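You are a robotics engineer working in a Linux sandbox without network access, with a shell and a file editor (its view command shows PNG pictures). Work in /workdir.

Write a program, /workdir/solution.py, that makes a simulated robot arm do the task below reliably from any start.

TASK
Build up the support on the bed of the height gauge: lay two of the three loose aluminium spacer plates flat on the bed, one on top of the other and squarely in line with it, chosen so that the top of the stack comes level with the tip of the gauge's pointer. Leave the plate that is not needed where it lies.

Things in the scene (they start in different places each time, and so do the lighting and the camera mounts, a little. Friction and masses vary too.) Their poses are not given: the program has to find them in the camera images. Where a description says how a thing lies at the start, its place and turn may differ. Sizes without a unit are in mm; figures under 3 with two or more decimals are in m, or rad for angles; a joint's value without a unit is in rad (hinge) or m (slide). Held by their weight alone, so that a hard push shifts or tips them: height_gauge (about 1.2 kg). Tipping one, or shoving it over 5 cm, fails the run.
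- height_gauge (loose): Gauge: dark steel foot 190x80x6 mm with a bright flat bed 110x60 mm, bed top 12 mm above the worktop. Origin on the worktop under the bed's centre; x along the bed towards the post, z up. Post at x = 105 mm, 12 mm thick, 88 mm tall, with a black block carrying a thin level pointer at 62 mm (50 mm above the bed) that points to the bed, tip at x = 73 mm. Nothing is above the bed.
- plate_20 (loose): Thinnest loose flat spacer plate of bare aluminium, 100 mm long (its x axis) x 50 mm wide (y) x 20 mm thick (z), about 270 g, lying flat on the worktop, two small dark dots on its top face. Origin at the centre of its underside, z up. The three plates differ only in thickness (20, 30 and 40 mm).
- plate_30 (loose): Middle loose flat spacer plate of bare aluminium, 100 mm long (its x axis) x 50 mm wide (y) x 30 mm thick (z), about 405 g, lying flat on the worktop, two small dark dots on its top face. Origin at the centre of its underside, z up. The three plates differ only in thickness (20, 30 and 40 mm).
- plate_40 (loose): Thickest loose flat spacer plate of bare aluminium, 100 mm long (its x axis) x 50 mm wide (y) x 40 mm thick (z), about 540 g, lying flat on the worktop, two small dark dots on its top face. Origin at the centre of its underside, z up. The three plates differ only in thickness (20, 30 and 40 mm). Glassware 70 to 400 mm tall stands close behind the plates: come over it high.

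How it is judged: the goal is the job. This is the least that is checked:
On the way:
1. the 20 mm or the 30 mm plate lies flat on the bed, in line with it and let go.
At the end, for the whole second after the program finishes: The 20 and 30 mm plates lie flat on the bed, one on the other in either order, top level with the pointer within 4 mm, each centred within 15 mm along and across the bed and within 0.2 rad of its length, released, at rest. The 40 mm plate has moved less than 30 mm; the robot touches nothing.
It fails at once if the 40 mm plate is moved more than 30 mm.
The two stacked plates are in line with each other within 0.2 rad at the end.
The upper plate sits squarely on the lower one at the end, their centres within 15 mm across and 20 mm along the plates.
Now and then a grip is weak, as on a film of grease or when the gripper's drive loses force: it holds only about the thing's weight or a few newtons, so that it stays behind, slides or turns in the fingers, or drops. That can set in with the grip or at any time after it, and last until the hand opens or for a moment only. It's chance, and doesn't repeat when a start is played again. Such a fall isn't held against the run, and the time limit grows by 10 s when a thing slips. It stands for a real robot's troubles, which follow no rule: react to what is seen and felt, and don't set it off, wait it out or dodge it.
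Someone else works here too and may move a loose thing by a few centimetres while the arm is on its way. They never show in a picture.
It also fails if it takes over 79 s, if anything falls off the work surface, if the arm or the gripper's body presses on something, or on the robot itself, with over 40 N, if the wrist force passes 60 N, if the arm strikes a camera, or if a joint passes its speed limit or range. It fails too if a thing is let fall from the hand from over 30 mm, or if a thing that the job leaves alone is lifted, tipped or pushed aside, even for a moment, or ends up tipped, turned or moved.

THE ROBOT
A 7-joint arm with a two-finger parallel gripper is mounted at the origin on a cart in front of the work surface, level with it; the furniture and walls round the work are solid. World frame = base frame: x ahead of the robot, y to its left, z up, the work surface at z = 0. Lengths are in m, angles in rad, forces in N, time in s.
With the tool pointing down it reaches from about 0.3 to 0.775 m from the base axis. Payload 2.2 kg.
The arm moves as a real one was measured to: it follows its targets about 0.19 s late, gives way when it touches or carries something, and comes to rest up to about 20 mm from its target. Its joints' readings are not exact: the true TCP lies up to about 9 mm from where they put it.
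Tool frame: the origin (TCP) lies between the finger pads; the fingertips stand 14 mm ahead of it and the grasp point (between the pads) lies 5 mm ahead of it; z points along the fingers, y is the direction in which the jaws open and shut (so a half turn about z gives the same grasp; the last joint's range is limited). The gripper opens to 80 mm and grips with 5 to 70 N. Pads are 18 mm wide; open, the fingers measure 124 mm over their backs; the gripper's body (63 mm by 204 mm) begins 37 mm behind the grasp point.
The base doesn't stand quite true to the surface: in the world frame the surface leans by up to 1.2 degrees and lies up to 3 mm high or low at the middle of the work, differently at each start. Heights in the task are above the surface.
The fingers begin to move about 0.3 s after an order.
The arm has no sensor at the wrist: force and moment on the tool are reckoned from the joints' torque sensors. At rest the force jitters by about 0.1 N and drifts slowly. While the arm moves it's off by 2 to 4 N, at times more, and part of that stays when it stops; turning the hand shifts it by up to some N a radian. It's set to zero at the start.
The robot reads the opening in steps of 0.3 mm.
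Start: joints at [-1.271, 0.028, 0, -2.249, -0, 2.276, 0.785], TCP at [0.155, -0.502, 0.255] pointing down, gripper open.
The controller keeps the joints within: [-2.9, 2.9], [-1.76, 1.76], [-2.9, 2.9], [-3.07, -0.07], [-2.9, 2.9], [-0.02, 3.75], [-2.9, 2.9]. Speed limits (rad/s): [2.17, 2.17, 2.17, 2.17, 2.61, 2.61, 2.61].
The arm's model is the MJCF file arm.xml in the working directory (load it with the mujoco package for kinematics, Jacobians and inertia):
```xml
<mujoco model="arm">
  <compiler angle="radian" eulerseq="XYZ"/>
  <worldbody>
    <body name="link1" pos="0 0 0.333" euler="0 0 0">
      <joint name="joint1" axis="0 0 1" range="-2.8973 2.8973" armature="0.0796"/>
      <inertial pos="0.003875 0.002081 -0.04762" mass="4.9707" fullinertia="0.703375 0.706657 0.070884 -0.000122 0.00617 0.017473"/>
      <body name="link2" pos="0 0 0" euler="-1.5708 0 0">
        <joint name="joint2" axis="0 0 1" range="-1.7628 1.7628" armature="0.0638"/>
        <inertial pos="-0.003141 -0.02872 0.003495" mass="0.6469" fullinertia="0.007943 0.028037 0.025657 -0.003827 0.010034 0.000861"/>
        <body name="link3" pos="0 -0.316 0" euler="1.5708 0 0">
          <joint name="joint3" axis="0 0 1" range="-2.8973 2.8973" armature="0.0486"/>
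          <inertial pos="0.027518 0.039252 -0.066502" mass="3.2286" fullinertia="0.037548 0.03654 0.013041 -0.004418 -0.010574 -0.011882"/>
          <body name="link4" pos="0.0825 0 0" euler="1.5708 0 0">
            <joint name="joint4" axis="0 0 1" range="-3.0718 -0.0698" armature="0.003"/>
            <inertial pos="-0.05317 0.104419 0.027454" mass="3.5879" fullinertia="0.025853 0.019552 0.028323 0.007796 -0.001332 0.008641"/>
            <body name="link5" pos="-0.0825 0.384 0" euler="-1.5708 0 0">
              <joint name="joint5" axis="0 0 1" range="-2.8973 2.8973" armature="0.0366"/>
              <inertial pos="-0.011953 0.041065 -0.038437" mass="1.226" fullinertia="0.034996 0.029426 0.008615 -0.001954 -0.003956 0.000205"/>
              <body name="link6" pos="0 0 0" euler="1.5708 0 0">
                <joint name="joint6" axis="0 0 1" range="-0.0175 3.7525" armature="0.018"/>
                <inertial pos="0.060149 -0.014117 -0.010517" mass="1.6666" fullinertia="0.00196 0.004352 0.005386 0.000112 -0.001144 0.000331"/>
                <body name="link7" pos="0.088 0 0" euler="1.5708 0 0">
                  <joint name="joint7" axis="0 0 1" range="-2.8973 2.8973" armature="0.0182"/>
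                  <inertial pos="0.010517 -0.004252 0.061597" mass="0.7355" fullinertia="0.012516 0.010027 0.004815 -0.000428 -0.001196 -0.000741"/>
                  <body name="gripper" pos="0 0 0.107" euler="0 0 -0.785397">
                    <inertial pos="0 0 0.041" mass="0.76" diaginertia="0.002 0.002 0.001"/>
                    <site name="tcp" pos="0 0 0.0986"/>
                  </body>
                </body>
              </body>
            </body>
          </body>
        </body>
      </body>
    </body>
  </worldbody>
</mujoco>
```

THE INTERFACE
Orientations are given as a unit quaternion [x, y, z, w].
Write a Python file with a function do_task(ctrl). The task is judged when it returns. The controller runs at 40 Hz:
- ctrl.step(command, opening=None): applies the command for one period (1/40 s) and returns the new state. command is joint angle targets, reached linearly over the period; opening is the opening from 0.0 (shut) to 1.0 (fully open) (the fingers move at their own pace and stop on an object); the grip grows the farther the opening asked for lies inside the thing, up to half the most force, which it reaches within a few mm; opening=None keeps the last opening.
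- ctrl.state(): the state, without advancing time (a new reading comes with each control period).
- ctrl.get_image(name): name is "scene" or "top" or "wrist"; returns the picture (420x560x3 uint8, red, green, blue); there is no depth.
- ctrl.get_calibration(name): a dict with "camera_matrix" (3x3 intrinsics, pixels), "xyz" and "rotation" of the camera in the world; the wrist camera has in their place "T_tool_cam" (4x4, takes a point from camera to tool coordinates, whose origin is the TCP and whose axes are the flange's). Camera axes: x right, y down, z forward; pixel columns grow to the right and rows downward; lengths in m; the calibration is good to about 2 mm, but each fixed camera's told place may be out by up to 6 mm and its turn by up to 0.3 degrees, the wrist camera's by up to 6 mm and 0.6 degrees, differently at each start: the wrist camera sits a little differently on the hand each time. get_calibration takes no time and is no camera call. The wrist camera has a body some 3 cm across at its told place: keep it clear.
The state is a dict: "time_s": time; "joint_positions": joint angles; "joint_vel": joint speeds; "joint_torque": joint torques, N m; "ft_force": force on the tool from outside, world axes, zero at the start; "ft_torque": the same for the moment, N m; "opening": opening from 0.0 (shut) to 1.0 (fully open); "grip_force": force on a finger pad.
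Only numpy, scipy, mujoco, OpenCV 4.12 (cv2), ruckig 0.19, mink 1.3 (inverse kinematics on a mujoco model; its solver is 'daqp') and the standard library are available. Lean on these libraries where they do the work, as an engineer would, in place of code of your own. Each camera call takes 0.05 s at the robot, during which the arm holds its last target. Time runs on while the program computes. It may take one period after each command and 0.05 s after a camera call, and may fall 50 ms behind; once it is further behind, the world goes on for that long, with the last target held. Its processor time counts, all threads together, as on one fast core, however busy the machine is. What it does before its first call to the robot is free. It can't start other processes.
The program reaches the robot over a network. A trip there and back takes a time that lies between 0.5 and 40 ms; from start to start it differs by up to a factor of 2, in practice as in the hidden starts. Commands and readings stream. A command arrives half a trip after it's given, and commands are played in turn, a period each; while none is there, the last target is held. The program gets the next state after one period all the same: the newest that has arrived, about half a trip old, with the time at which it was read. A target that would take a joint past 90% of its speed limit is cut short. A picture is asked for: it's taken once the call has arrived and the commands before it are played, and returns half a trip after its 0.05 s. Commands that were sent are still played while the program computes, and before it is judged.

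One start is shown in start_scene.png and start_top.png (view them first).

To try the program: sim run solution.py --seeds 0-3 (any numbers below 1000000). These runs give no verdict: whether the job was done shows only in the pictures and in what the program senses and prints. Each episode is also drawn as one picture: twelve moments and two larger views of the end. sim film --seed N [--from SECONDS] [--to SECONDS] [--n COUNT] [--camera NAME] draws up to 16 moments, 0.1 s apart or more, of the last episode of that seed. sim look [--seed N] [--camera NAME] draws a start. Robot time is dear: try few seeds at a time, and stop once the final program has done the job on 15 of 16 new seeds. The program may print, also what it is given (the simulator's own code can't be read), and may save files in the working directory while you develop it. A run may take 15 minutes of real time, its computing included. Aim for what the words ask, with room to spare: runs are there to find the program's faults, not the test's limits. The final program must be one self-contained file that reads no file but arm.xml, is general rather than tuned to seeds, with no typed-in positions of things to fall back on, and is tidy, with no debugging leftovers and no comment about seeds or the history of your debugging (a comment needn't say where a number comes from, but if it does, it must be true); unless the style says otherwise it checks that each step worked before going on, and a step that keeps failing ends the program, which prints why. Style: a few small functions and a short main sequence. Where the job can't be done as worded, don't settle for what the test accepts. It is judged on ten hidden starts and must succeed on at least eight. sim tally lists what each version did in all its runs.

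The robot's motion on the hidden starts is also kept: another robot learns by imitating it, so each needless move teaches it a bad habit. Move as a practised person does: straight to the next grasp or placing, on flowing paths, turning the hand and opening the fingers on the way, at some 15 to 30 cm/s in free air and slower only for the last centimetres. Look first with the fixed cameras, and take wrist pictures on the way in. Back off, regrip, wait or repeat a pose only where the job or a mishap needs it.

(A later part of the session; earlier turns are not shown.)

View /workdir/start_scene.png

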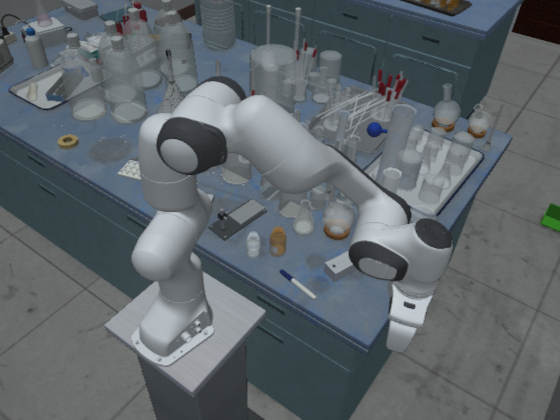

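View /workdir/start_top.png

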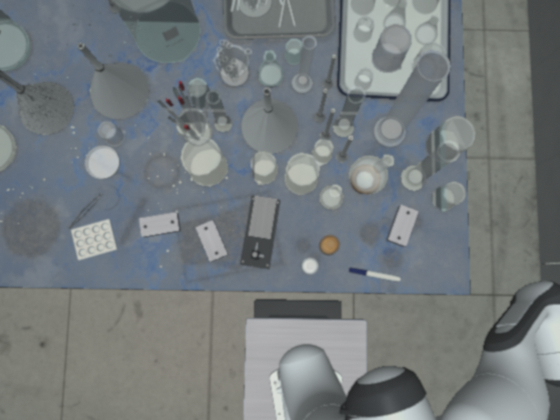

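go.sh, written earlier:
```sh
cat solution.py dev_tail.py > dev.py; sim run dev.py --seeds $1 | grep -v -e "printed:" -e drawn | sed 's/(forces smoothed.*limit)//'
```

```bash
cd /workdir && cat -n solution.py | sed -n 1,430p
```

```bash
cd /workdir && cat -n solution.py | sed -n 430,900p; cat dev_tail.py go.sh edlib.py
```

```text
     1	"""Stack the two spacer plates that reach the height gauge's pointer on the gauge's bed.
     2	
     3	The top camera finds the gauge, the plates and the clutter. The wrist camera, on the way in,
     4	follows them and reads each plate's thickness off its side faces. A thing's frame lies at the
     5	centre of its top face (the bed's, for the gauge); a hand pose is [x, y, z, yaw, pitch, roll].
     6	"""
     7	from collections import deque
     8	from itertools import permutations, product
     9	
    10	import cv2
    11	import mink
    12	import mujoco
    13	import numpy as np
    14	from ruckig import ControlInterface, InputParameter, OutputParameter, Ruckig, Synchronization
    15	from scipy.ndimage import gaussian_filter1d, label
    16	from scipy.spatial.transform import Rotation
    17	
    18	cv2.setNumThreads(1)
    19	
    20	LENGTH, WIDTH = 0.100, 0.050
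    21	THICKNESSES = np.array([0.020, 0.030, 0.040])
    22	BED_HEIGHT, POINTER_ABOVE_BED = 0.012, 0.050
    23	PLATE_WEIGHT_PER_METRE = 132.0
    24	SPARE = THICKNESSES.sum() - POINTER_ABOVE_BED
    25	# Solid parts of the gauge (foot, bed, pointer, post): centre x, half length, half width, top.
    26	GAUGE_BOXES = [(0.039, 0.095, 0.040, -0.006), (0, 0.055, 0.030, 0),
    27	               (0.088, 0.015, 0.004, 0.054), (0.105, 0.012, 0.027, 0.076)]
    28	WORK_CENTRE, WORK_HALF, CELL = np.array([0.46, 0.0, 0.0]), np.array([0.22, 0.60]), 0.0025
    29	
    30	DT = 0.025
    31	FULL_GAP, TIP, HALF_PAD, GRASP_POINT = 0.080, 0.014, 0.009, 0.005
    32	GRIP = 0.45                  # opening asked for to grip a plate with full force
    33	CARRY_HEIGHT = 0.140         # of the lowest point of hand and plate
    34	LANE = 0.38                  # long moves keep this near the robot, in front of the glassware
    35	ROOM = 0.012                 # clearance wanted round the hand
    36	FAST, STUDY, VERTICAL, CAREFUL, TOUCH, TURN_RATE = 0.26, 0.20, 0.20, 0.09, 0.035, 1.4
    37	ACCELERATION = np.array([0.9, 0.9, 0.9, 4.5, 1.5, 1.0])
    38	PICTURE_AGE = 0.05
    39	# The arm's servo, fitted to recorded motion: springs and dampers at the joints and at the tool.
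    40	JOINT_STIFFNESS = np.array([49, 38, 50, 29, 37, 49, 11.6])
    41	JOINT_DAMPING = np.array([6.3, 7.7, 5.8, 6.0, 3.1, 4.9, 1.3])
    42	TOOL_STIFFNESS, TOOL_DAMPING = np.repeat([316, 17], 3), np.repeat([24, 2.2], 3)
    43	JOINT_FRICTION = np.array([1.06, 1.03, 0.89, 0.93, 0.90, 1.30, 0.58])
    44	JOINT_BIAS = np.array([0.35, 1.6, -0.33, -0.58, 0.09, 0.32, 0.0])
    45	DELAY_PERIODS = 4
    46	DOWN = np.diag([1.0, -1.0, -1.0, 1.0])
    47	MAX_MISHAPS = 6
    48	
    49	
    50	class Mishap(Exception):
    51	    """A step went wrong in a way that another try may mend."""
    52	
    53	
    54	class GiveUp(Exception):
    55	    """The job cannot be finished."""
    56	
    57	
    58	# ---------------------------------------------------------------- geometry
    59	
    60	def pose(xyz, yaw=0.0, pitch=0.0, roll=0.0):
    61	    """Transform(s) with the given place and turns about z, the new y and the new x."""
    62	    angles = np.stack(np.broadcast_arrays(yaw, pitch, roll), -1)
    63	    T = np.tile(np.eye(4), angles.shape[:-1] + (1, 1))
    64	    T[..., :3, :3] = Rotation.from_euler("ZYX", angles).as_matrix()
    65	    T[..., :3, 3] = xyz
    66	    return T
    67	
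    68	
    69	def apply(T, points):
    70	    return points @ np.swapaxes(T[..., :3, :3], -1, -2) + T[..., None, :3, 3]
    71	
    72	
    73	def yaw_of(T):
    74	    return np.arctan2(T[..., 1, 0], T[..., 0, 0])
    75	
    76	
    77	def wrap(angle, period=2 * np.pi):
    78	    return (angle + period / 2) % period - period / 2
    79	
    80	
    81	def hand_pose(tool):
    82	    """Hand pose(s) of tool transform(s), the yaw taken round the middle of the last joint's range."""
    83	    T = tool @ DOWN
    84	    middle = np.arctan2(T[..., 1, 3], T[..., 0, 3]) + np.pi / 4
    85	    angles = [middle + wrap(yaw_of(T) - middle), -np.arcsin(T[..., 2, 0]), np.arctan2(T[..., 2, 1], T[..., 2, 2])]
    86	    return np.concatenate([T[..., :3, 3], np.stack(angles, -1)], -1)
    87	
    88	
    89	def grid(xs, ys, zs):
    90	    return np.array(list(product(xs, ys, zs)), float)
    91	
    92	
    93	def rectangle(length, width, x=0.0, z=0.0, bright=1):
    94	    """Edge model of a level rectangle: rows of [point, direction to the darker side]."""
    95	    along, across = np.linspace(-0.45, 0.45, 20) * length, np.linspace(-0.42, 0.42, 12) * width
    96	    return np.array([[x + a, s * width / 2, z, 0, s * bright, 0] for s in (-1, 1) for a in along]
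    97	                    + [[x + s * length / 2, a, z, s * bright, 0, 0] for s in (-1, 1) for a in across])
    98	
    99	
   100	def dot(x, radius=0.005):
   101	    return np.array([[x + radius * np.cos(a), radius * np.sin(a), 0, -np.cos(a), -np.sin(a), 0]
   102	                     for a in np.arange(12) * np.pi / 6])
   103	
   104	
   105	UNDERSIDE = rectangle(LENGTH, WIDTH)
   106	PLATE = np.vstack([UNDERSIDE, dot(-0.036), dot(0.036)])
   107	GAUGE = np.vstack([rectangle(0.110, 0.060), rectangle(0.190, 0.080, 0.039, -0.006, bright=-1)])
   108	# Points on the gripper's body, the wrist camera and the wrist, in the tool frame.
   109	BODY = np.vstack([grid([-0.024, 0, 0.024], np.linspace(-0.102, 0.102, 11), [-0.032]),
   110	                  grid([-0.030, 0.030], np.linspace(-0.100, 0.100, 7), [-0.095]),
   111	                  grid([0.056, 0.087], [-0.020, 0.012], [-0.063, -0.095]),
   112	                  grid([-0.040, 0.040], [-0.025, 0.025], [-0.190])])
   113	# Points on a finger, y counted outward from its pad.
   114	FINGER = np.vstack([grid([-HALF_PAD, HALF_PAD], [0, 0.013], [TIP]), grid([-0.011, 0.011], [0.022], [-0.020])])
   115	
   116	
   117	def fingers(gap):
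   118	    finger = FINGER + np.multiply.outer(gap / 2, [0, 1, 0])[..., None, :]
   119	    return finger, finger * [1, -1, 1]
   120	
   121	
   122	def plate_corners(thickness):
   123	    return grid([-LENGTH / 2, LENGTH / 2], [-WIDTH / 2, WIDTH / 2], [0, -thickness])
   124	
   125	
   126	# ---------------------------------------------------------------- vision
   127	
   128	LINEAR_LIGHT = (80 * (np.arange(256) / 128) ** 2.2).astype(np.float32)
   129	
   130	
   131	class View:
   132	    """A picture with its camera's pose; `clear` is 1 where nothing known blocks the sight."""
   133	
   134	    def __init__(self, image, K, T):
   135	        self.rgb = image.astype(np.float32)
   136	        self.light = cv2.LUT(image, LINEAR_LIGHT)     # in which blur does not shift edges
   137	        self.red = cv2.GaussianBlur(self.light[..., 0], (0, 0), 0.7)
   138	        self.focal, self.eye = K[0, 0], T[:3, 3]
   139	        self.P = K @ np.linalg.inv(T)[:3]
   140	        self.clear = np.ones(image.shape[:2], np.float32)
   141	
   142	    def project(self, points):
   143	        h = points @ self.P[:, :3].T + self.P[:, 3]
   144	        return h[..., :2] / np.maximum(h[..., 2:], 1e-3)
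   145	
   146	    def block(self, points, margin):
   147	        hull = cv2.convexHull(np.clip(self.project(points), -5000, 5000).astype(np.int32))
   148	        cv2.fillConvexPoly(self.clear, hull, 0)
   149	        cv2.polylines(self.clear, [hull], True, 0, 2 * margin)
   150	
   151	    def from_above(self, layer, centre, half, cell):
   152	        """The layer laid on the level plane through `centre`; rows run along x, columns along y."""
   153	        nx, ny = np.round(half / cell).astype(int)
   154	        plane = np.array([[0, cell, centre[0] - nx * cell], [cell, 0, centre[1] - ny * cell],
   155	                          [0, 0, centre[2]], [0, 0, 1]])
   156	        return cv2.warpPerspective(layer, self.P @ plane, (2 * ny + 1, 2 * nx + 1),
   157	                                   flags=cv2.INTER_LINEAR | cv2.WARP_INVERSE_MAP)
   158	
   159	
   160	def sample(layer, pixels):
   161	    return cv2.remap(layer, pixels.astype(np.float32), None, cv2.INTER_LINEAR)
   162	
   163	
   164	def search(view, model, centre, reach, yaws, count=1, cell=CELL):
   165	    """The `count` level poses within `reach` of `centre` at which the model's edges match best."""
   166	    r = int(np.linalg.norm(model[:, :2], axis=1).max() / cell) + 2
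   167	    half = (np.round(np.ones(2) * reach / cell) + r) * cell
   168	    red = cv2.GaussianBlur(view.from_above(view.red, centre, half, cell / 2), (0, 0), 1.2)[::2, ::2]
   169	    clear = cv2.erode(view.from_above(view.clear, centre, half, cell), np.ones((3, 3))) > 0.99
   170	    slope = np.array(np.gradient(red))
   171	    slope *= clear / (np.hypot(*slope) + 4)
   172	    shape = np.array(red.shape) - 2 * r
   173	    windows = np.lib.stride_tricks.sliding_window_view(slope, shape, (1, 2))
   174	    scores = []
   175	    for turn in pose(0, yaws)[:, :2, :2]:
   176	        i, j = np.round(turn @ model[:, :2].T / cell).astype(int) + r
   177	        darker = (turn @ model[:, 3:5].T).astype(np.float32)
   178	        scores.append(-sum(np.tensordot(darker[k], windows[k][i, j], 1) for k in (0, 1)))
   179	    scores, found, apart = np.array(scores), [], int(0.04 / cell)
   180	    for _ in range(count):
   181	        k, i, j = np.unravel_index(scores.argmax(), scores.shape)
   182	        found.append(pose(centre + np.append([i, j] - (shape - 1) / 2, 0) * cell, yaws[k]))
   183	        scores[:, max(i - apart, 0):i + apart, max(j - apart, 0):j + apart] = -np.inf
   184	    return found
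   185	
   186	
   187	def find_edges(view, pixels, normals, reach):
   188	    """Along each normal: offset to the nearest strong fall in brightness, is there one, is it in sight."""
   189	    offsets = np.arange(-np.ceil(2 * reach) - 2, np.ceil(2 * reach) + 3) / 2
   190	    lines = pixels[:, None] + offsets[:, None] * normals[:, None]
   191	    profile, seen = sample(view.red, lines), sample(view.clear, lines).min(1) > 0.99
   192	    fall = profile[:, :-2] - profile[:, 2:]
   193	    a, b, c = fall[:, :-2], fall[:, 1:-1], fall[:, 2:]
   194	    peaks = b * (b >= a) * (b >= c) * (b > 2)
   195	    best = (peaks * np.exp(-0.5 * (offsets[2:-2] / reach) ** 2)).argmax(1)
   196	    a, b, c, peak = (v[np.arange(len(best)), best] for v in (a, b, c, peaks))
   197	    return offsets[best + 2] + 0.25 * (c - a) / np.maximum(2 * b - a - c, 1e-3), seen & (peak > 0), seen
   198	
   199	
   200	def refine(view, model, T, free):
   201	    """Fit the `free` ones of (x, y, z, roll, pitch, yaw) to the edges.
   202	
   203	    Returns the pose and the shares of the model that match and that are in sight.
   204	    """
   205	    scale = view.focal / np.linalg.norm(T[:3, 3] - view.eye)
   206	    damping = np.diag(np.array([50, 50, 100, 5, 5, 5.0])[free] ** 2)
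   207	    for window in (0.005, 0.004, 0.002, 0.001):
   208	        reach = max(window * scale, 1.5)
   209	        points = apply(T, model[:, :3])
   210	        pixels = view.project(points)
   211	        along = view.project(apply(T, model[:, :3] + 1e-3 * np.cross(model[:, 3:], [0, 0, 1]))) - pixels
   212	        normals = along[:, ::-1] * [1, -1] / (np.linalg.norm(along, axis=1, keepdims=True) + 1e-9)
   213	        error, found, seen = find_edges(view, pixels, normals, reach)
   214	        moves = [*T[:3, :3].T, *(np.cross(axis, points - T[:3, 3]) for axis in T[:3, :3].T)]
   215	        J = np.array([((view.project(points + 1e-4 * moves[k]) - pixels) * normals).sum(1) for k in free]).T / 1e-4
   216	        step, residual = np.zeros(6), error
   217	        for _ in range(4):
   218	            weighted = J.T * found / (1 + (residual / (0.4 * reach)) ** 2)
   219	            step[free] = np.linalg.solve(weighted @ J + damping, weighted @ error)
   220	            residual = error - J @ step[free]
   221	        change = pose(step[:3])
   222	        change[:3, :3] = Rotation.from_rotvec(step[3:]).as_matrix()
   223	        T = T @ change
   224	    return T, np.mean(found & (abs(residual) < max(1.2, 0.0008 * scale))), seen.mean()
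   225	
   226	
   227	def locate(view, model, guess, free=(0, 1, 2, 5)):
   228	    """Best fit at or a few centimetres from the guess: pose, share matched, share in sight."""
   229	    near = search(view, model, guess[:3, 3], 0.05, yaw_of(guess) + np.arange(-5, 6) * 0.08)
   230	    return max((refine(view, model, T, list(free)) for T in [guess, *near]), key=lambda fit: fit[1])
   231	
   232	
   233	def locate_anywhere(view, model, centre, reach, count, free=(0, 1, 5)):
   234	    """Fits at the `count` likeliest places within `reach` of `centre`, best first."""
   235	    yaws = np.arange(0, 2 * np.pi if model is GAUGE else np.pi, np.pi / 20)
   236	    rough = search(view, model[::2], centre, reach, yaws, count, 2 * CELL)
   237	    return sorted((locate(view, model, T, free) for T in rough), key=lambda fit: -fit[1])
   238	
   239	
   240	def edge_centre(depths, slope, low, high):
   241	    """Centre, width and contrast of the steepest change of colour between two depths."""
   242	    peak = np.argmax(slope * (depths > low) * (depths < high))
   243	    runs, _ = label(slope >= 0.4 * slope[peak])
   244	    edge = runs == runs[peak]
   245	    return np.average(depths[edge], weights=slope[edge] + 1e-9), np.ptp(depths[edge]), slope[edge].sum()
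   246	
   247	
   248	def thickness_votes(view, T):
   249	    """Log-likelihood of each thickness, from the height of the side faces that are seen at a slant."""
   250	    depths, votes = np.arange(-0.012, 0.0525, 0.0005), np.zeros(len(THICKNESSES))
   251	    for outward in np.unique(UNDERSIDE[:, 3:], axis=0):
   252	        edge = apply(T, UNDERSIDE[(UNDERSIDE[:, 3:] == outward).all(1), :3])
   253	        ray = view.eye - edge.mean(0)
   254	        slant = ray @ T[:3, :3] @ outward / ray[2]
   255	        pixels = view.project(edge[:, None] - depths[:, None] * T[:3, 2])
   256	        seen = sample(view.clear, pixels).min(1) > 0.99
   257	        if slant < 0.3 or seen.sum() < 8:
   258	            continue
   259	        colour = np.median(sample(view.light, pixels[seen]), axis=0)
   260	        slope = np.linalg.norm(gaussian_filter1d(colour, 2, axis=0, order=1), axis=1)
   261	        top, _, top_contrast = edge_centre(depths, slope, -0.006, 0.006)
   262	        bottom, blur, contrast = edge_centre(depths, slope, 0.014, 0.047)
   263	        if top_contrast > 8 and contrast > 12 and bottom > 0.014:
   264	            spread = np.linalg.norm([0.001 / slant, 0.2 * blur, 0.001])
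   265	            votes -= np.minimum(((bottom - top + 0.001 - THICKNESSES) / spread) ** 2 / 2, 4)
   266	    return votes - votes.min()
   267	
   268	
   269	def clutter_distance(view):
   270	    """Signed distance over the work area to the bottles and glassware, from the top view."""
   271	    worktop = np.median(view.from_above(view.rgb, WORK_CENTRE, WORK_HALF, 4 * CELL)[:25], axis=(0, 1))
   272	    red, _, blue = cv2.split(np.log(cv2.GaussianBlur(view.rgb, (0, 0), 0.6) / worktop + 1e-3))
   273	    pale, grey = (2 * red - blue) * view.clear, (red - blue) * view.clear
   274	
   275	    def level(layer, z):
   276	        return view.from_above(layer, WORK_CENTRE + [0, 0, z], WORK_HALF, CELL)
   277	
   278	    # Under a standing thing, the sight line meets its wall low down and its pale rim or shoulder higher up.
   279	    walls = (level(pale, 0.025) > 0.2) | (level(grey, 0.025) > 0.045)
   280	    mask = (walls & ((level(pale, 0.065) > 0.2) | (level(pale, 0.090) > 0.2))).astype(np.uint8)
   281	    mask = cv2.morphologyEx(mask, cv2.MORPH_OPEN, cv2.getStructuringElement(cv2.MORPH_ELLIPSE, (9, 9)))
   282	    count, labels = cv2.connectedComponents(mask)
   283	    depth, whiteness = CELL * cv2.distanceTransform(mask, cv2.DIST_L2, 5), level(blue, 0.030)
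   284	    for blob in (labels == k for k in range(1, count)):
   285	        # Broad and opaque white throughout: a flat tile or dish, which the hand passes over.
   286	        if depth[blob].max() > 0.030 and np.percentile(whiteness[blob & (depth > 0.006)], 15) > 0.17:
   287	            mask[blob] = 0
   288	    return CELL * cv2.distanceTransform(1 - mask, cv2.DIST_L2, 5) - depth * mask
   289	
   290	
   291	# ---------------------------------------------------------------- the arm
   292	
   293	class Arm:
   294	    """Follows jerk-limited hand motion, making up for the joints' lag, stiction and sag."""
   295	
   296	    def __init__(self, ctrl):
   297	        model = mujoco.MjModel.from_xml_path("arm.xml")
   298	        self.ctrl, self.state = ctrl, ctrl.state()
   299	        q = self.state["joint_positions"]
   300	        self.planned, self.measured = mink.Configuration(model, q), mink.Configuration(model, q)
   301	        self.tasks = [mink.FrameTask("tcp", "site", 1.0, 1.0), mink.PostureTask(model, [0, 0, 0.02, 0, 0.02, 0, 0])]
   302	        self.tasks[1].set_target(np.zeros(7))
   303	        self.ruckig, self.motion, self.output = Ruckig(6, DT), InputParameter(6), OutputParameter(6)
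   304	        self.motion.control_interface, self.motion.synchronization = ControlInterface.Velocity, Synchronization.No
   305	        self.motion.max_acceleration, self.motion.max_jerk = ACCELERATION, 10 * ACCELERATION
   306	        self.plan, self.states = deque([q], DELAY_PERIODS + 1), deque([self.state], 12)
   307	        self.trim, self.sliding, self.missed, self.load = -JOINT_BIAS, np.zeros(7), 0, 0.0
   308	        self.opening = 1.0
   309	        self.halt()
   310	        self.home = self.hand
   311	
   312	    @property
   313	    def time(self):
   314	        return self.state["time_s"]
   315	
   316	    @property
   317	    def hand(self):
   318	        """The hand pose now asked for."""
   319	        return np.array(self.motion.current_position)
   320	
   321	    def tool(self, age=0.0):
   322	        """The measured tool transform, `age` seconds before the newest reading."""
   323	        times = [s["time_s"] for s in self.states]
   324	        joints = np.array([s["joint_positions"] for s in self.states])
   325	        self.measured.update(np.array([np.interp(self.time - age, times, q) for q in joints.T]))
   326	        return self.measured.get_transform_frame_to_world("tcp", "site").as_matrix()
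   327	
   328	    def felt(self):
   329	        """The change in the force on the tool over the last moments."""
   330	        forces = np.array([s["ft_force"] for s in self.states])
   331	        return forces[-2:].mean(0) - forces[:6].mean(0)
   332	
   333	    def holding(self):
   334	        return self.state["opening"] * FULL_GAP > WIDTH - 0.005
   335	
   336	    def solve(self):
   337	        """Joint angles for the hand pose now asked for."""
   338	        self.tasks[0].set_target(mink.SE3.from_matrix(pose(self.hand[:3], *self.hand[3:]) @ DOWN))
   339	        self.planned.integrate_inplace(mink.solve_ik(self.planned, self.tasks, DT, "daqp", 1e-6), DT)
   340	        return self.planned.q
   341	
   342	    def halt(self):
   343	        """Stop where the hand is."""
   344	        self.motion.current_position = self.goal = hand_pose(self.tool())
   345	        self.motion.current_velocity = self.motion.current_acceleration = [0.0] * 6
   346	        self.plan.extend([self.solve()] * self.plan.maxlen)
   347	
   348	    def advance(self, speed, vertical_speed):
   349	        """Plan one more period: head straight for the goal, braking as it nears."""
   350	        way = self.goal - self.hand
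   351	        distance = np.r_[[np.hypot(*way[:2])] * 2, abs(way[2:])] + 1e-9
   352	        limit = [speed, speed, vertical_speed, TURN_RATE, 0.5, 0.3]
   353	        pace = np.min([limit, np.sqrt(0.75 * ACCELERATION * distance), 6 * distance], axis=0)
   354	        self.motion.target_velocity = way / distance * pace
   355	        self.ruckig.update(self.motion, self.output)
   356	        self.output.pass_to_input(self.motion)
   357	        self.plan.append(self.solve())
   358	
   359	    def command(self):
   360	        """The joint targets that make the servo's springs pull the arm along the plan."""
   361	        J = self.planned.get_frame_jacobian("tcp", "site")
   362	        stiffness = np.diag(JOINT_STIFFNESS) + J.T * TOOL_STIFFNESS @ J
   363	        damping = np.diag(JOINT_DAMPING) + J.T * TOOL_DAMPING @ J
   364	        velocity = (self.plan[-1] - self.plan[-2]) / DT
   365	        acceleration = (self.plan[-1] - 2 * self.plan[-2] + self.plan[-3]) / DT ** 2
   366	        error = np.clip(self.plan[0] - self.state["joint_positions"], -0.012, 0.012)
   367	        self.sliding = np.clip(self.sliding + 300 * DT * (velocity + 4 * error), -1, 1)
   368	        self.trim = np.clip(self.trim + 2 * DT * stiffness @ error, -6, 6)
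   369	        torque = (self.planned.get_inertia_matrix() @ acceleration + damping @ velocity
   370	                  + 0.85 * JOINT_FRICTION * self.sliding + self.trim - self.load * J[2])
   371	        return self.plan[-1] + np.linalg.solve(stiffness, torque)
   372	
   373	    def step(self, goal, speed=FAST, vertical_speed=VERTICAL):
   374	        """Move for one period towards the hand pose `goal`, making up the periods that a picture took."""
   375	        self.goal = goal
   376	        for _ in range(1 + self.missed):
   377	            self.advance(speed, vertical_speed)
   378	        self.state, self.missed = self.ctrl.step(self.command(), self.opening), 0
   379	        self.states.append(self.state)
   380	
   381	    def wait(self, until, timeout):
   382	        """Keep heading for the last goal until the condition holds; False if it does not in time."""
   383	        end = self.time + timeout
   384	        while not until() and self.time < end:
   385	            self.step(self.goal)
   386	        return until()
   387	
   388	    def picture(self, camera):
   389	        image, calibration, before = self.ctrl.get_image(camera), self.ctrl.get_calibration(camera), self.time
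   390	        self.state = self.ctrl.state()
   391	        self.states.append(self.state)
   392	        self.missed = min(round((self.time - before) / DT), 3)
   393	        if camera != "wrist":
   394	            T = pose(calibration["xyz"])
   395	            T[:3, :3] = Rotation.from_quat(calibration["rotation"]).as_matrix()
   396	            return View(image, calibration["camera_matrix"], T)
   397	        tool = self.tool(PICTURE_AGE)
   398	        view = View(image, calibration["camera_matrix"], tool @ calibration["T_tool_cam"])
   399	        view.clear[385:] = 0
   400	        for finger in fingers(np.array(self.state["opening"] * FULL_GAP)):
   401	            view.block(apply(tool, np.vstack([finger, finger - [0, 0, 0.015]])), 12)
   402	        return view
   403	
   404	
   405	# ---------------------------------------------------------------- what lies on the bench
   406	
   407	class Thing:
   408	    def __init__(self, model, T):
   409	        self.model, self.T = model, T
   410	        self.seen_at = -np.inf            # when the wrist camera last fixed its pose
   411	        self.drift = np.zeros(3)          # where the wrist camera puts it, less where the top camera did
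   412	        self.votes, self.read_from = np.zeros(len(THICKNESSES)), np.zeros(3)
   413	        self.thickness, self.certain = THICKNESSES.mean(), False
   414	
   415	    def see(self, T, time):
   416	        shift = T[:3, 3] - self.T[:3, 3]
   417	        if np.hypot(*shift[:2]) < (0.012 if self.seen_at > 0 else 0.020):
   418	            self.drift = self.drift + shift
   419	        self.T, self.seen_at = T, time
   420	
   421	    def read_thickness(self, view):
   422	        """Add the view's votes, unless it only repeats the last one."""
   423	        if np.linalg.norm(view.eye - self.read_from) > 0.012:
   424	            self.votes, self.read_from = self.votes + thickness_votes(view, self.T), view.eye
   425	
   426	
   427	class Bench:
   428	    """The gauge, the plates and the clutter, kept up to date from the pictures."""
   429	
   430	    def __init__(self, arm):
```

```text
   430	    def __init__(self, arm):
   431	        self.arm, self.looked_at, self.bumps = arm, 0.0, []
   432	        self.held, self.in_hand, self.held_seen_at = None, None, 0.0
   433	        view = arm.picture("top")
   434	        gauge = locate_anywhere(view, GAUGE, WORK_CENTRE + [0, 0, BED_HEIGHT], WORK_HALF, 2)[0]
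   435	        view.block(apply(gauge[0], GAUGE[:, :3]), 1)
   436	        plates = locate_anywhere(view, PLATE, WORK_CENTRE + [0, 0, THICKNESSES.mean()], WORK_HALF, 5)[:3]
   437	        if min(matched for _, matched, _ in [gauge, *plates]) < 0.55:
   438	            raise GiveUp("the top camera does not show the gauge and three plates")
   439	        self.gauge, self.plates = Thing(GAUGE, gauge[0]), [Thing(PLATE, fit[0]) for fit in plates]
   440	        for plate in self.plates:
   441	            view.block(apply(plate.T, plate_corners(plate.thickness)), 1)
   442	        self.clutter, self.stack = clutter_distance(view), [self.gauge]
   443	        arm.missed = 0
   444	
   445	    def glance(self, period):
   446	        if self.arm.time - self.looked_at > period:
   447	            self.look()
   448	
   449	    def look(self):
   450	        """Take a wrist picture and update whatever it shows."""
   451	        view, now = self.arm.picture("wrist"), self.arm.time
   452	        self.looked_at, clear = now, view.clear
   453	        if self.held:
   454	            self.check_held(view)
   455	        for thing in [self.gauge, *self.plates]:
   456	            view.clear = clear.copy()
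   457	            for other in self.plates:
   458	                if other is not thing and (other is self.held or self.is_over(other, thing)):
   459	                    view.block(apply(other.T, plate_corners(other.thickness)), 4)
   460	            if thing is self.held or sample(view.clear, view.project(apply(thing.T, thing.model[None, :, :3]))).mean() < 0.25:
   461	                continue
   462	            T, matched, seen = locate(view, thing.model, thing.T)
   463	            unmoved = np.linalg.norm(T[:3, 3] - thing.T[:3, 3]) < 0.012
   464	            if matched > max(0.7 * seen, 0.25 if unmoved else 0.38) and not self.is_another(thing, T):
   465	                thing.see(T, now)
   466	                if thing is not self.gauge and seen > 0.4 and not self.is_over(thing, self.gauge):
   467	                    thing.read_thickness(view)
   468	        self.identify()
   469	
   470	    def check_held(self, view):
   471	        """Measure how the plate sits in the fingers, in which it may have slid or swung."""
   472	        tool = self.arm.tool(PICTURE_AGE)
   473	        T, matched, seen = locate(view, self.held.model, tool @ self.in_hand)
   474	        if matched < 0.85 * seen:
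   475	            swings = pose([0, 0, GRASP_POINT], 0, [-0.6, -0.3, 0, 0.3, 0.6]) @ pose([0, 0, -GRASP_POINT])
   476	            T, matched, seen = max((refine(view, self.held.model, tool @ swing @ self.in_hand, [0, 1, 2, 4, 5])
   477	                                    for swing in swings), key=lambda fit: fit[1])
   478	        if matched > max(0.8 * seen, 0.15):
   479	            self.in_hand, self.held_seen_at = np.linalg.inv(tool) @ T, self.arm.time
   480	        self.held.T = tool @ self.in_hand
   481	
   482	    def identify(self):
   483	        """Share the three thicknesses out among the plates so as to fit the votes best."""
   484	        scores = {order: sum(p.votes[k] for p, k in zip(self.plates, order)) for order in permutations(range(3))}
   485	        best = max(scores, key=scores.get)
   486	        for i, plate in enumerate(self.plates):
   487	            lead = scores[best] - max(score for order, score in scores.items() if order[i] != best[i])
   488	            plate.certain = lead > 5
   489	            plate.thickness = THICKNESSES[best[i]] if plate.certain else THICKNESSES.mean()
   490	
   491	    def is_another(self, thing, T):
   492	        """Whether a fit for this thing has in fact found one of the others."""
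   493	        return any(np.linalg.norm(other.T[:3, 3] - T[:3, 3]) < 0.012 for other in [self.gauge, *self.plates] if other is not thing)
   494	
   495	    def find_fallen(self, plate, camera, reach):
   496	        """Search for a plate that may lie any way round, either side up, aslant or on something."""
   497	        view, fits = self.arm.picture(camera), []
   498	        free = [0, 1, 2, 3, 4, 5] if camera == "wrist" else [0, 1, 5]
   499	        for model, support in product([PLATE, UNDERSIDE], [0, BED_HEIGHT, SPARE]):
   500	            centre = np.append(plate.T[:2, 3], self.gauge.T[2, 3] - BED_HEIGHT + support + plate.thickness)
   501	            for T, _, _ in locate_anywhere(view, model, centre, reach, 3, free):
   502	                T, matched, seen = refine(view, model, T, free)
   503	                apart = min(np.hypot(*(other.T - T)[:2, 3]) for other in self.plates if other is not plate)
   504	                if matched > max(0.8 * seen, 0.6) and not self.is_another(plate, T) and (camera == "wrist" or apart > 0.04):
   505	                    fits.append((matched * len(model), model, T))
   506	        if fits:
   507	            _, plate.model, T = max(fits, key=lambda fit: fit[0])
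   508	            plate.T = T if T[2, 2] < np.cos(0.08) else pose(T[:3, 3], yaw_of(T))
   509	        self.arm.missed = 0
   510	        return bool(fits)
   511	
   512	    @staticmethod
   513	    def is_over(upper, lower):
   514	        x, y, z = apply(np.linalg.inv(lower.T), upper.T[None, :3, 3])[0]
   515	        return abs(x) < 0.07 and abs(y) < 0.04 and z > 0.008
   516	
   517	    def check_stack(self):
   518	        """Drop from the stack the first plate that does not lie squarely on it, and any above; True if all do."""
   519	        for level, plate in enumerate(self.stack[1:], 1):
   520	            on_lower, on_bed = (np.linalg.inv(base.T) @ plate.T for base in (self.stack[level - 1], self.gauge))
   521	            allowed = 0.008 if level == len(self.stack) - 1 else 0.012
   522	            if (abs(on_lower[:2, 3]).max() > allowed or abs(on_bed[:2, 3]).max() > 0.012
   523	                    or abs(on_lower[2, 3] - plate.thickness) > 0.013
   524	                    or max(abs(wrap(yaw_of(T), np.pi)) for T in (on_lower, on_bed)) > 0.12):
   525	                del self.stack[level:]
   526	                return False
   527	        return True
   528	
   529	    def next_plate(self):
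   530	        """A plate lying badly on the gauge, or else the nearest that may be needed."""
   531	        loose = [p for p in self.plates if p not in self.stack and not np.isclose(p.thickness, SPARE)]
   532	        askew = [p for p in loose if self.is_over(p, self.gauge)]
   533	        if askew:
   534	            return max(askew, key=lambda p: p.T[2, 3])
   535	        return min(loose, key=lambda p: np.linalg.norm(p.T[:2, 3] - self.arm.hand[:2]))
   536	
   537	    def bump_cost(self, tools):
   538	        """Large for the tool poses close to one on the way to which the hand has bumped."""
   539	        ends = np.array([[0, -0.1, -0.06], [0, 0.1, -0.06]])
   540	        return sum(20 * (np.linalg.norm(apply(tools, ends) - apply(bump, ends), axis=-1).max(-1) < 0.02) for bump in self.bumps)
   541	
   542	    def room(self, points, near, ignore):
   543	        """Clearance of each point from the clutter round the thing `near` and from the other things."""
   544	        cells = (points[..., :2] - near.drift[:2] - WORK_CENTRE[:2] + WORK_HALF) / CELL
   545	        cells = np.clip(np.round(cells).astype(int), 0, np.array(self.clutter.shape) - 1)
   546	        room = self.clutter[cells[..., 0], cells[..., 1]]
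   547	        for thing in [self.gauge, *self.plates]:
   548	            if thing is not ignore and np.linalg.norm(thing.T[:2, 3] - near.T[:2, 3]) < 0.25:
   549	                x, y, z = np.moveaxis(apply(np.linalg.inv(thing.T), points), -1, 0).astype(np.float32)
   550	                for centre, half_x, half_y, top in GAUGE_BOXES if thing is self.gauge else [(0, LENGTH / 2, WIDTH / 2, 0)]:
   551	                    outside = np.maximum(abs(x - centre) - half_x, abs(y) - half_y)
   552	                    room = np.minimum(room, np.maximum(outside, 2 * (z - top)))
   553	        return room
   554	
   555	
   556	# ---------------------------------------------------------------- choosing grasps
   557	
   558	def reach_cost(tools, yaw_now):
   559	    """Small for each turn of the hand, huge where the arm cannot comfortably go."""
   560	    hands = hand_pose(tools)
   561	    last_joint = hands[..., 3] - np.arctan2(hands[..., 1], hands[..., 0]) - np.pi / 4
   562	    wrist_radius = np.linalg.norm(tools[..., :2, 3] - 0.2 * tools[..., :2, 2], axis=-1)
   563	    return 0.4 * abs(hands[..., 3] - yaw_now) + 1e3 * ((abs(last_joint) > 2.6) | (wrist_radius < 0.31))
   564	
   565	
   566	def crowding(room):
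   567	    """Cost of the tightest of the clearances."""
   568	    return (np.maximum(ROOM - room.min(-1), 0) / 0.004) ** 2
   569	
   570	
   571	def seats(bench, plate):
   572	    """The plate's two poses, end for end, on top of the stack and halfway between that and the bed's line."""
   573	    top = np.linalg.inv(bench.gauge.T) @ bench.stack[-1].T
   574	    xyz = top[:3, 3] * [0.5, 0.5, 1] + [0, 0, plate.thickness]
   575	    return bench.gauge.T @ pose(xyz, wrap(yaw_of(top), np.pi) / 2 + np.array([0, np.pi]))
   576	
   577	
   578	class Grasp:
   579	    """The plainest grasp across the plate that leaves the hand room, there and at the gauge.
   580	
   581	    To get clear of clutter it may move along the plate, lean the hand, turn it a little askew,
   582	    or come down to one side, so that the closing jaws draw the plate over.
   583	    """
   584	    OPTIONS = np.array(list(product([0, np.pi], np.arange(-3, 4) * 0.01, np.arange(-2, 3) * 0.22,
   585	                                    np.arange(-5, 6) * 0.1, [-0.007, 0, 0.007])))
   586	
   587	    def __init__(self, bench, plate):
   588	        self.plate, self.planned_for, self.thickness = plate, plate.T, plate.thickness
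   589	        flip, along, lean, skew, aside = self.OPTIONS.T
   590	        span = WIDTH / np.cos(skew) + 2 * HALF_PAD * np.tan(abs(skew)) + 2 * abs(aside)
   591	        gaps = np.minimum(span + 0.022, FULL_GAP)
   592	        grips = pose(0, 0, lean) @ pose([0, 0, GRASP_POINT], skew) @ DOWN
   593	        grips[:, :3, 3] = np.c_[along, 0 * along, 0 * along] - GRASP_POINT * grips[:, :3, 2]
   594	        lowest = apply(grips, np.concatenate(fingers(gaps), 1))[..., 2].min(1)
   595	        grips[:, 2, 3] -= lowest + min(plate.thickness - 0.006, 0.021)
   596	        on_plate = pose(0, flip) @ grips @ pose(np.outer(aside, [0, 1, 0]), 0 * aside)
   597	        tools, in_hand = plate.T @ on_plate, np.linalg.inv(grips)
   598	        cost = (along / 0.015) ** 2 + (lean / 0.22) ** 2 + (skew / 0.14) ** 2 + abs(aside) / 0.010
   599	        cost += reach_cost(tools, bench.arm.hand[3]) + bench.bump_cost(tools) + 1e3 * (span > FULL_GAP - 0.010)
   600	        best = np.inf
   601	        for batch in np.array_split(np.argsort(cost), 12):
   602	            if cost[batch[0]] >= best:
   603	                break
   604	            hand = np.concatenate([np.broadcast_to(BODY, (len(batch), *BODY.shape)), *fingers(gaps[batch])], 1)
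   605	            room = bench.room(apply(tools[batch], hand), plate, plate)
   606	            placed = seats(bench, plate)[:, None] @ grips[batch]
   607	            total = cost[batch] + crowding(room) + placing_cost(bench, plate, placed, hand_pose(tools[batch])[:, 3]).min(0)
   608	            k = total.argmin()
   609	            if total[k] < best:
   610	                best, self.option, self.room = total[k], batch[k], room[k].min()
   611	        self.on_plate, self.in_hand, self.gap = on_plate[self.option], in_hand[self.option], gaps[self.option]
   612	
   613	    def suits(self, plate):
   614	        change = np.linalg.inv(self.planned_for) @ plate.T
   615	        return (plate is self.plate and plate.thickness == self.thickness
   616	                and np.hypot(*change[:2, 3]) < 0.012 and abs(yaw_of(change)) < 0.1)
   617	
   618	
   619	def placing_cost(bench, plate, tools, yaw_now):
   620	    return crowding(bench.room(apply(tools, BODY), bench.gauge, plate)) + reach_cost(tools, yaw_now) + bench.bump_cost(tools)
   621	
   622	
   623	# ---------------------------------------------------------------- moving
   624	
   625	def steer(arm, goal, cruise, room, speed=FAST):
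   626	    """One period of the flowing path to `goal`: up to the cruise height, across, and straight down.
   627	
   628	    Returns whether the hand is in line over the goal.
   629	    """
   630	    now, via = arm.hand, goal.copy()
   631	    height, turn = now[2] - goal[2], abs(goal[3:] - now[3:]).max()
   632	    away = np.linalg.norm(goal[:2] - now[:2])
   633	    lagging = np.linalg.norm(goal[:2] - arm.tool()[:2, 3]) - 0.005 if height > 0.028 else 0
   634	    off_line = max(away - 0.004, 0.1 * (turn - 0.05), min(lagging, 0.001), 0)
   635	    if off_line > 0.05:
   636	        via[2] = np.clip(cruise + 0.4 * (away - 0.08), cruise, max(now[2], cruise))
   637	    elif off_line > 0:
   638	        via[2] = max(min(goal[2] + 0.032 + 1.5 * off_line, cruise), goal[2])
   639	    if off_line > 0.05 and now[2] < cruise - 0.055:
   640	        via[[0, 1, 3, 4, 5]] = now[[0, 1, 3, 4, 5]]
   641	    elif away > 0.12:
   642	        via[:2] = now[:2] + (goal[:2] - now[:2]) * 0.12 / away
   643	        via[0] = min(via[0], np.interp(away, [0.12, 0.24], [max(goal[0], via[0]), LANE]))
   644	    sinking = np.clip(3.5 * (height - 0.002), TOUCH, VERTICAL if room > 0.8 * ROOM or height > 0.12 else CAREFUL)
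   645	    arm.step(via, np.clip(TURN_RATE * away / (turn + 1e-3), 0.1, speed), VERTICAL if via[2] > now[2] else sinking)
   646	    return off_line == 0
   647	
   648	
   649	def study_pose(arm, plate, goal, aside):
   650	    """Where to head while the plate's thickness is in doubt, so that a side face shows at a slant.
   651	
   652	    The camera sees little ahead of the hand, so the hand is not yet turned to face the plate.
   653	    If the way in has not been enough, the hand moves `aside`, towards the robot.
   654	    """
   655	    way = goal[:2] - arm.hand[:2]
   656	    yaw = arm.goal[3] if aside or abs(wrap(np.arctan2(way[1], way[0]) - goal[3])) < 1.1 else goal[3]
   657	    if aside:
   658	        places = apply(pose(plate.T[:3, 3], yaw), np.array([[0.08, 0, 0], [-0.05, 0.12, 0], [-0.05, -0.12, 0], [-0.09, 0, 0]]))
   659	        goal = places[np.argsort(places[:3, 0])[(aside - 1) % 2]]
   660	    return np.r_[goal[:2], CARRY_HEIGHT + TIP, yaw, 0, 0]
   661	
   662	
   663	def descend_on_plate(bench):
   664	    """Go to the next plate, making sure of it on the way, and straddle it; returns the grasp."""
   665	    arm, grasp, cruise, deadline = bench.arm, None, CARRY_HEIGHT + TIP, bench.arm.time + 16
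   666	    asides = dict.fromkeys(bench.plates, 0)
   667	    while arm.time < deadline:
   668	        plate = bench.next_plate()
   669	        if not (grasp and grasp.suits(plate)):
   670	            grasp = Grasp(bench, plate)
   671	            arm.opening = grasp.gap / FULL_GAP
   672	        goal = hand_pose(plate.T @ grasp.on_plate)
   673	        height = arm.hand[2] - goal[2]
   674	        studying = not plate.certain and np.linalg.norm(goal[:2] - arm.hand[:2]) < 0.26
   675	        if not plate.certain:
   676	            goal = study_pose(arm, plate, goal, asides[plate])
   677	            asides[plate] += np.linalg.norm(goal[:2] - arm.hand[:2]) < 0.015
   678	        elif arm.time - plate.seen_at > 1.0 and height > 0.07:
   679	            goal[2] = cruise
   680	        lined_up = steer(arm, goal, cruise, grasp.room, STUDY if studying else FAST)
   681	        if np.linalg.norm(arm.felt()) > 7:
   682	            arm.halt()
   683	            if lined_up and arm.hand[2] - goal[2] < 0.006 and height < 0.006:
   684	                return grasp
   685	            bench.bumps.append(plate.T @ grasp.on_plate)
   686	            raise Mishap("the hand bumped into something on its way to a plate")
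   687	        if lined_up and height < 0.006:
   688	            return grasp
   689	        if height > 0.04 or not lined_up:
   690	            bench.glance(0.15 if studying else 0.3)
   691	    raise GiveUp("the wrist camera cannot make out the next plate")
   692	
   693	
   694	def pick(bench):
   695	    arm, grasp = bench.arm, descend_on_plate(bench)
   696	    arm.opening = GRIP
   697	    if not arm.wait(lambda: arm.state["grip_force"] > 20 and arm.holding(), 1.2):
   698	        raise Mishap("the fingers did not get a firm grip")
   699	    bench.held, bench.in_hand, bench.held_seen_at = grasp.plate, grasp.in_hand, arm.time
   700	    arm.load = PLATE_WEIGHT_PER_METRE * grasp.plate.thickness
   701	
   702	
   703	def descend_on_stack(bench):
   704	    """Carry the plate in hand to the stack and lower it until it is felt to touch."""
   705	    arm, plate, deadline = bench.arm, bench.held, bench.arm.time + 14
   706	    tools = seats(bench, plate) @ np.linalg.inv(bench.in_hand)
   707	    end = placing_cost(bench, plate, tools, arm.hand[3]).argmin()
   708	    room = bench.room(apply(tools[end], BODY), bench.gauge, plate).min()
   709	    while arm.time < deadline:
   710	        seat = seats(bench, plate)[end]
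   711	        tool = seat @ np.linalg.inv(bench.in_hand)
   712	        goal = hand_pose(tool)
   713	        height = arm.hand[2] - goal[2]
   714	        cruise = CARRY_HEIGHT + goal[2] - seat[2, 3] + plate.thickness
   715	        if height < 0.008:
   716	            goal[2] -= 0.022
   717	        lined_up = steer(arm, goal, cruise, room)
   718	        if not arm.holding():
   719	            raise Mishap("the plate slipped from the fingers")
   720	        if lined_up and height < 0.010 and (arm.felt()[2] > 4 or height < -0.015):
   721	            return arm.halt()
   722	        if np.linalg.norm(arm.felt()) > 11:
   723	            arm.halt()
   724	            bench.bumps.append(tool)
   725	            raise Mishap("the plate or the hand bumped into something on its way to the stack")
   726	        if height > 0.035 or not lined_up:
   727	            bench.glance(0.3)
   728	    raise GiveUp("the plate did not reach the stack")
   729	
   730	
   731	def place(bench):
   732	    arm, plate = bench.arm, bench.held
   733	    descend_on_stack(bench)
   734	    held_at = arm.state["opening"]
   735	    arm.opening, arm.load = min(held_at + 0.022 / FULL_GAP, 1.0), 0.0
   736	    if not arm.wait(lambda: arm.state["opening"] > held_at + 0.006 / FULL_GAP, 1.5):
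   737	        raise GiveUp("the fingers do not open")
   738	    T = arm.tool() @ bench.in_hand
   739	    plate.T, bench.held = pose(T[:3, 3], yaw_of(T)), None
   740	    bench.stack.append(plate)
   741	    if not rise(bench, plate):
   742	        bench.stack.pop()
   743	        find_again(bench, plate)
   744	    if not bench.check_stack() or plate not in bench.stack:
   745	        raise Mishap("a plate does not lie squarely on the stack")
   746	
   747	
   748	def rise(bench, plate):
   749	    """Draw the open hand straight up until it is clear and has seen the plate; False if it never does."""
   750	    arm, start, goal = bench.arm, bench.arm.time, bench.arm.hand
   751	    goal[2] = max(goal[2], CARRY_HEIGHT + TIP)
   752	    bench.looked_at = start + 0.2
   753	    while plate.seen_at < start or arm.hand[2] < goal[2] - 0.05:
   754	        arm.step(goal)
   755	        bench.glance(0.3)
   756	        if arm.time > start + 2:
   757	            return False
   758	    return True
   759	
   760	
   761	def move_to(arm, goal):
   762	    while not steer(arm, goal, goal[2], ROOM) or abs(arm.hand[2] - goal[2]) > 0.003:
   763	        pass
   764	
   765	
   766	def find_again(bench, plate):
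   767	    """Look for a plate that is not where it was expected: from high over it, then with the top camera."""
   768	    arm = bench.arm
   769	    move_to(arm, np.r_[arm.hand[:2], 0.24, arm.hand[3], 0, 0])
   770	    if not bench.find_fallen(plate, "wrist", 0.15):
   771	        move_to(arm, arm.home)
   772	        if not bench.find_fallen(plate, "top", 0.3):
   773	            raise GiveUp("a fallen plate is nowhere to be seen lying flat")
   774	
   775	
   776	def recover(bench):
   777	    """Get the hand clear after a mishap and find out where the plate is."""
   778	    arm, plate = bench.arm, bench.held or bench.next_plate()
   779	    if bench.held and arm.holding():
   780	        return move_to(arm, np.r_[arm.hand[:2], max(arm.hand[2], CARRY_HEIGHT) + 0.03, arm.hand[3:]])
   781	    if bench.held:
   782	        below = bench.stack[-1].T[2, 3] if bench.is_over(plate, bench.gauge) else bench.gauge.T[2, 3] - BED_HEIGHT
   783	        plate.T = pose([*plate.T[:2, 3], below + plate.thickness], yaw_of(plate.T))
   784	    gripping = arm.opening == GRIP
   785	    bench.held, arm.load, arm.goal = None, 0.0, arm.hand
   786	    if gripping:
   787	        arm.opening = 1.0
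   788	        arm.wait(lambda: arm.state["opening"] > 0.75, 1.0)
   789	    if not rise(bench, plate):
   790	        find_again(bench, plate)
   791	    if bench.is_over(plate, bench.gauge):
   792	        bench.stack.append(plate)
   793	    bench.check_stack()
   794	
   795	
   796	def do_task(ctrl):
   797	    arm = Arm(ctrl)
   798	    try:
   799	        bench, mishaps = Bench(arm), 0
   800	        while len(bench.stack) < 3:
   801	            try:
   802	                if not bench.held:
   803	                    pick(bench)
   804	                place(bench)
   805	            except Mishap as mishap:
   806	                print(f"{arm.time:.1f} s: {mishap}")
   807	                mishaps += 1
   808	                if mishaps > MAX_MISHAPS:
   809	                    raise GiveUp("too many tries went wrong")
   810	                recover(bench)
   811	        print("Done: both plates lie squarely on the bed.")
   812	    except GiveUp as reason:
   813	        print(f"Stopping: {reason}.")
   814	    arm.wait(lambda: abs(arm.goal - arm.hand).max() < 0.002, 1.0)

# ---- development logging
import pickle as _pk, time as _tm
_L=dict(steps=[],pics=[],ev=[]); _real_do=do_task
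def _ev(*a):
    s=" ".join(str(x) for x in a); _L["ev"].append(s)
def _wrap(cls,name,after):
    f=getattr(cls,name)
    def g(self,*a,**k):
        t=_tm.process_time(); r=f(self,*a,**k); after(self,r,_tm.process_time()-t,*a); return r
    setattr(cls,name,g)
_wrap(Arm,"step",lambda s,r,dt,*a:_L["steps"].append((s.time,s.hand,s.plan[-1],s.state,s.opening)))
_wrap(Arm,"picture",lambda s,v,dt,n:_L["pics"].append((s.time,n,v.rgb.astype(np.uint8),s.tool(PICTURE_AGE),s.state["opening"])))
def _f(T): return "%.1f %.1f %.1f y%.2f"%(*(T[:3,3]*1e3),yaw_of(T))
def _look(b,r,dt):
    _L["bench"]=b
    s="%.2f z%.0f"%(b.arm.time,b.arm.hand[2]*1e3)
    for n,t in zip("Gabc",[b.gauge,*b.plates]):
        if t.seen_at==b.looked_at: s+=" | %s %s"%(n,_f(t.T))+(" %s"%t.votes.round(1) if n!="G" else "")
    if b.held: s+=" | held %s %s p%.3f"%(_f(b.in_hand),b.held_seen_at==b.looked_at,np.arcsin(b.in_hand[2,0]))
    _ev(s)
_wrap(Bench,"look",_look)
_wrap(Grasp,"__init__",lambda g,r,dt,b,p:(print("  %.1f grasp %s t%.0f"%(b.arm.time,"abc"[b.plates.index(p)],p.thickness*1e3),g.OPTIONS[g.option].round(3),"room %.0f"%(g.room*1e3),"cpu %.0f"%(dt*1e3))))
def _fw(name):
    f=globals()[name]
    def g(b,*a):
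        r=f(b,*a); _ev("== %s done %.2f"%(name,b.arm.time),b.arm.hand.round(4),hand_pose(b.arm.tool()).round(4),b.arm.state["ft_force"].round(1),b.arm.state["opening"],b.arm.state["grip_force"]); return r
    globals()[name]=g
for _n in ("descend_on_plate","pick","descend_on_stack","rise"): _fw(_n)
def do_task(ctrl):
    _L["cal"]={n:ctrl.get_calibration(n) for n in("top","scene","wrist")}
    class P:
        def __getattr__(s,n): return getattr(ctrl,n)
        def step(s,c,o):
            r=ctrl.step(c,o); _L.setdefault("cmd",[]).append((c,r)); return r
    try: _real_do(P())
    finally:
        b=_L.pop("bench",None)
        if b:
            print("  final:",["%.0f: %s"%(p.thickness*1e3,_f(np.linalg.inv(b.gauge.T)@p.T)) for p in b.plates if b.is_over(p,b.gauge)],[p.votes.round(1).tolist() for p in b.plates])

        k=int(_L["cal"]["top"]["xyz"][0]*1e6); print("  log",k)
        _pk.dump(_L,open("data/run%d.pkl"%k,"wb")); open("data/run%d.txt"%k,"w").write("\n".join(_L["ev"])+"\n")
cat solution.py dev_tail.py > dev.py; sim run dev.py --seeds $1 | grep -v -e "printed:" -e drawn | sed 's/(forces smoothed.*limit)//'
class Ed:
    def __init__(s,f="solution.py"): s.f=f;s.s=open(f).read()
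    def rep(s,a,b):
        assert s.s.count(a)==1,(a,s.s.count(a)); s.s=s.s.replace(a,b)
    def between(s,a,b,new):
        i=s.s.index(a);j=s.s.index(b,i) if b else len(s.s); s.s=s.s[:i]+new+s.s[j:]
    def save(s): open(s.f,"w").write(s.s)
```

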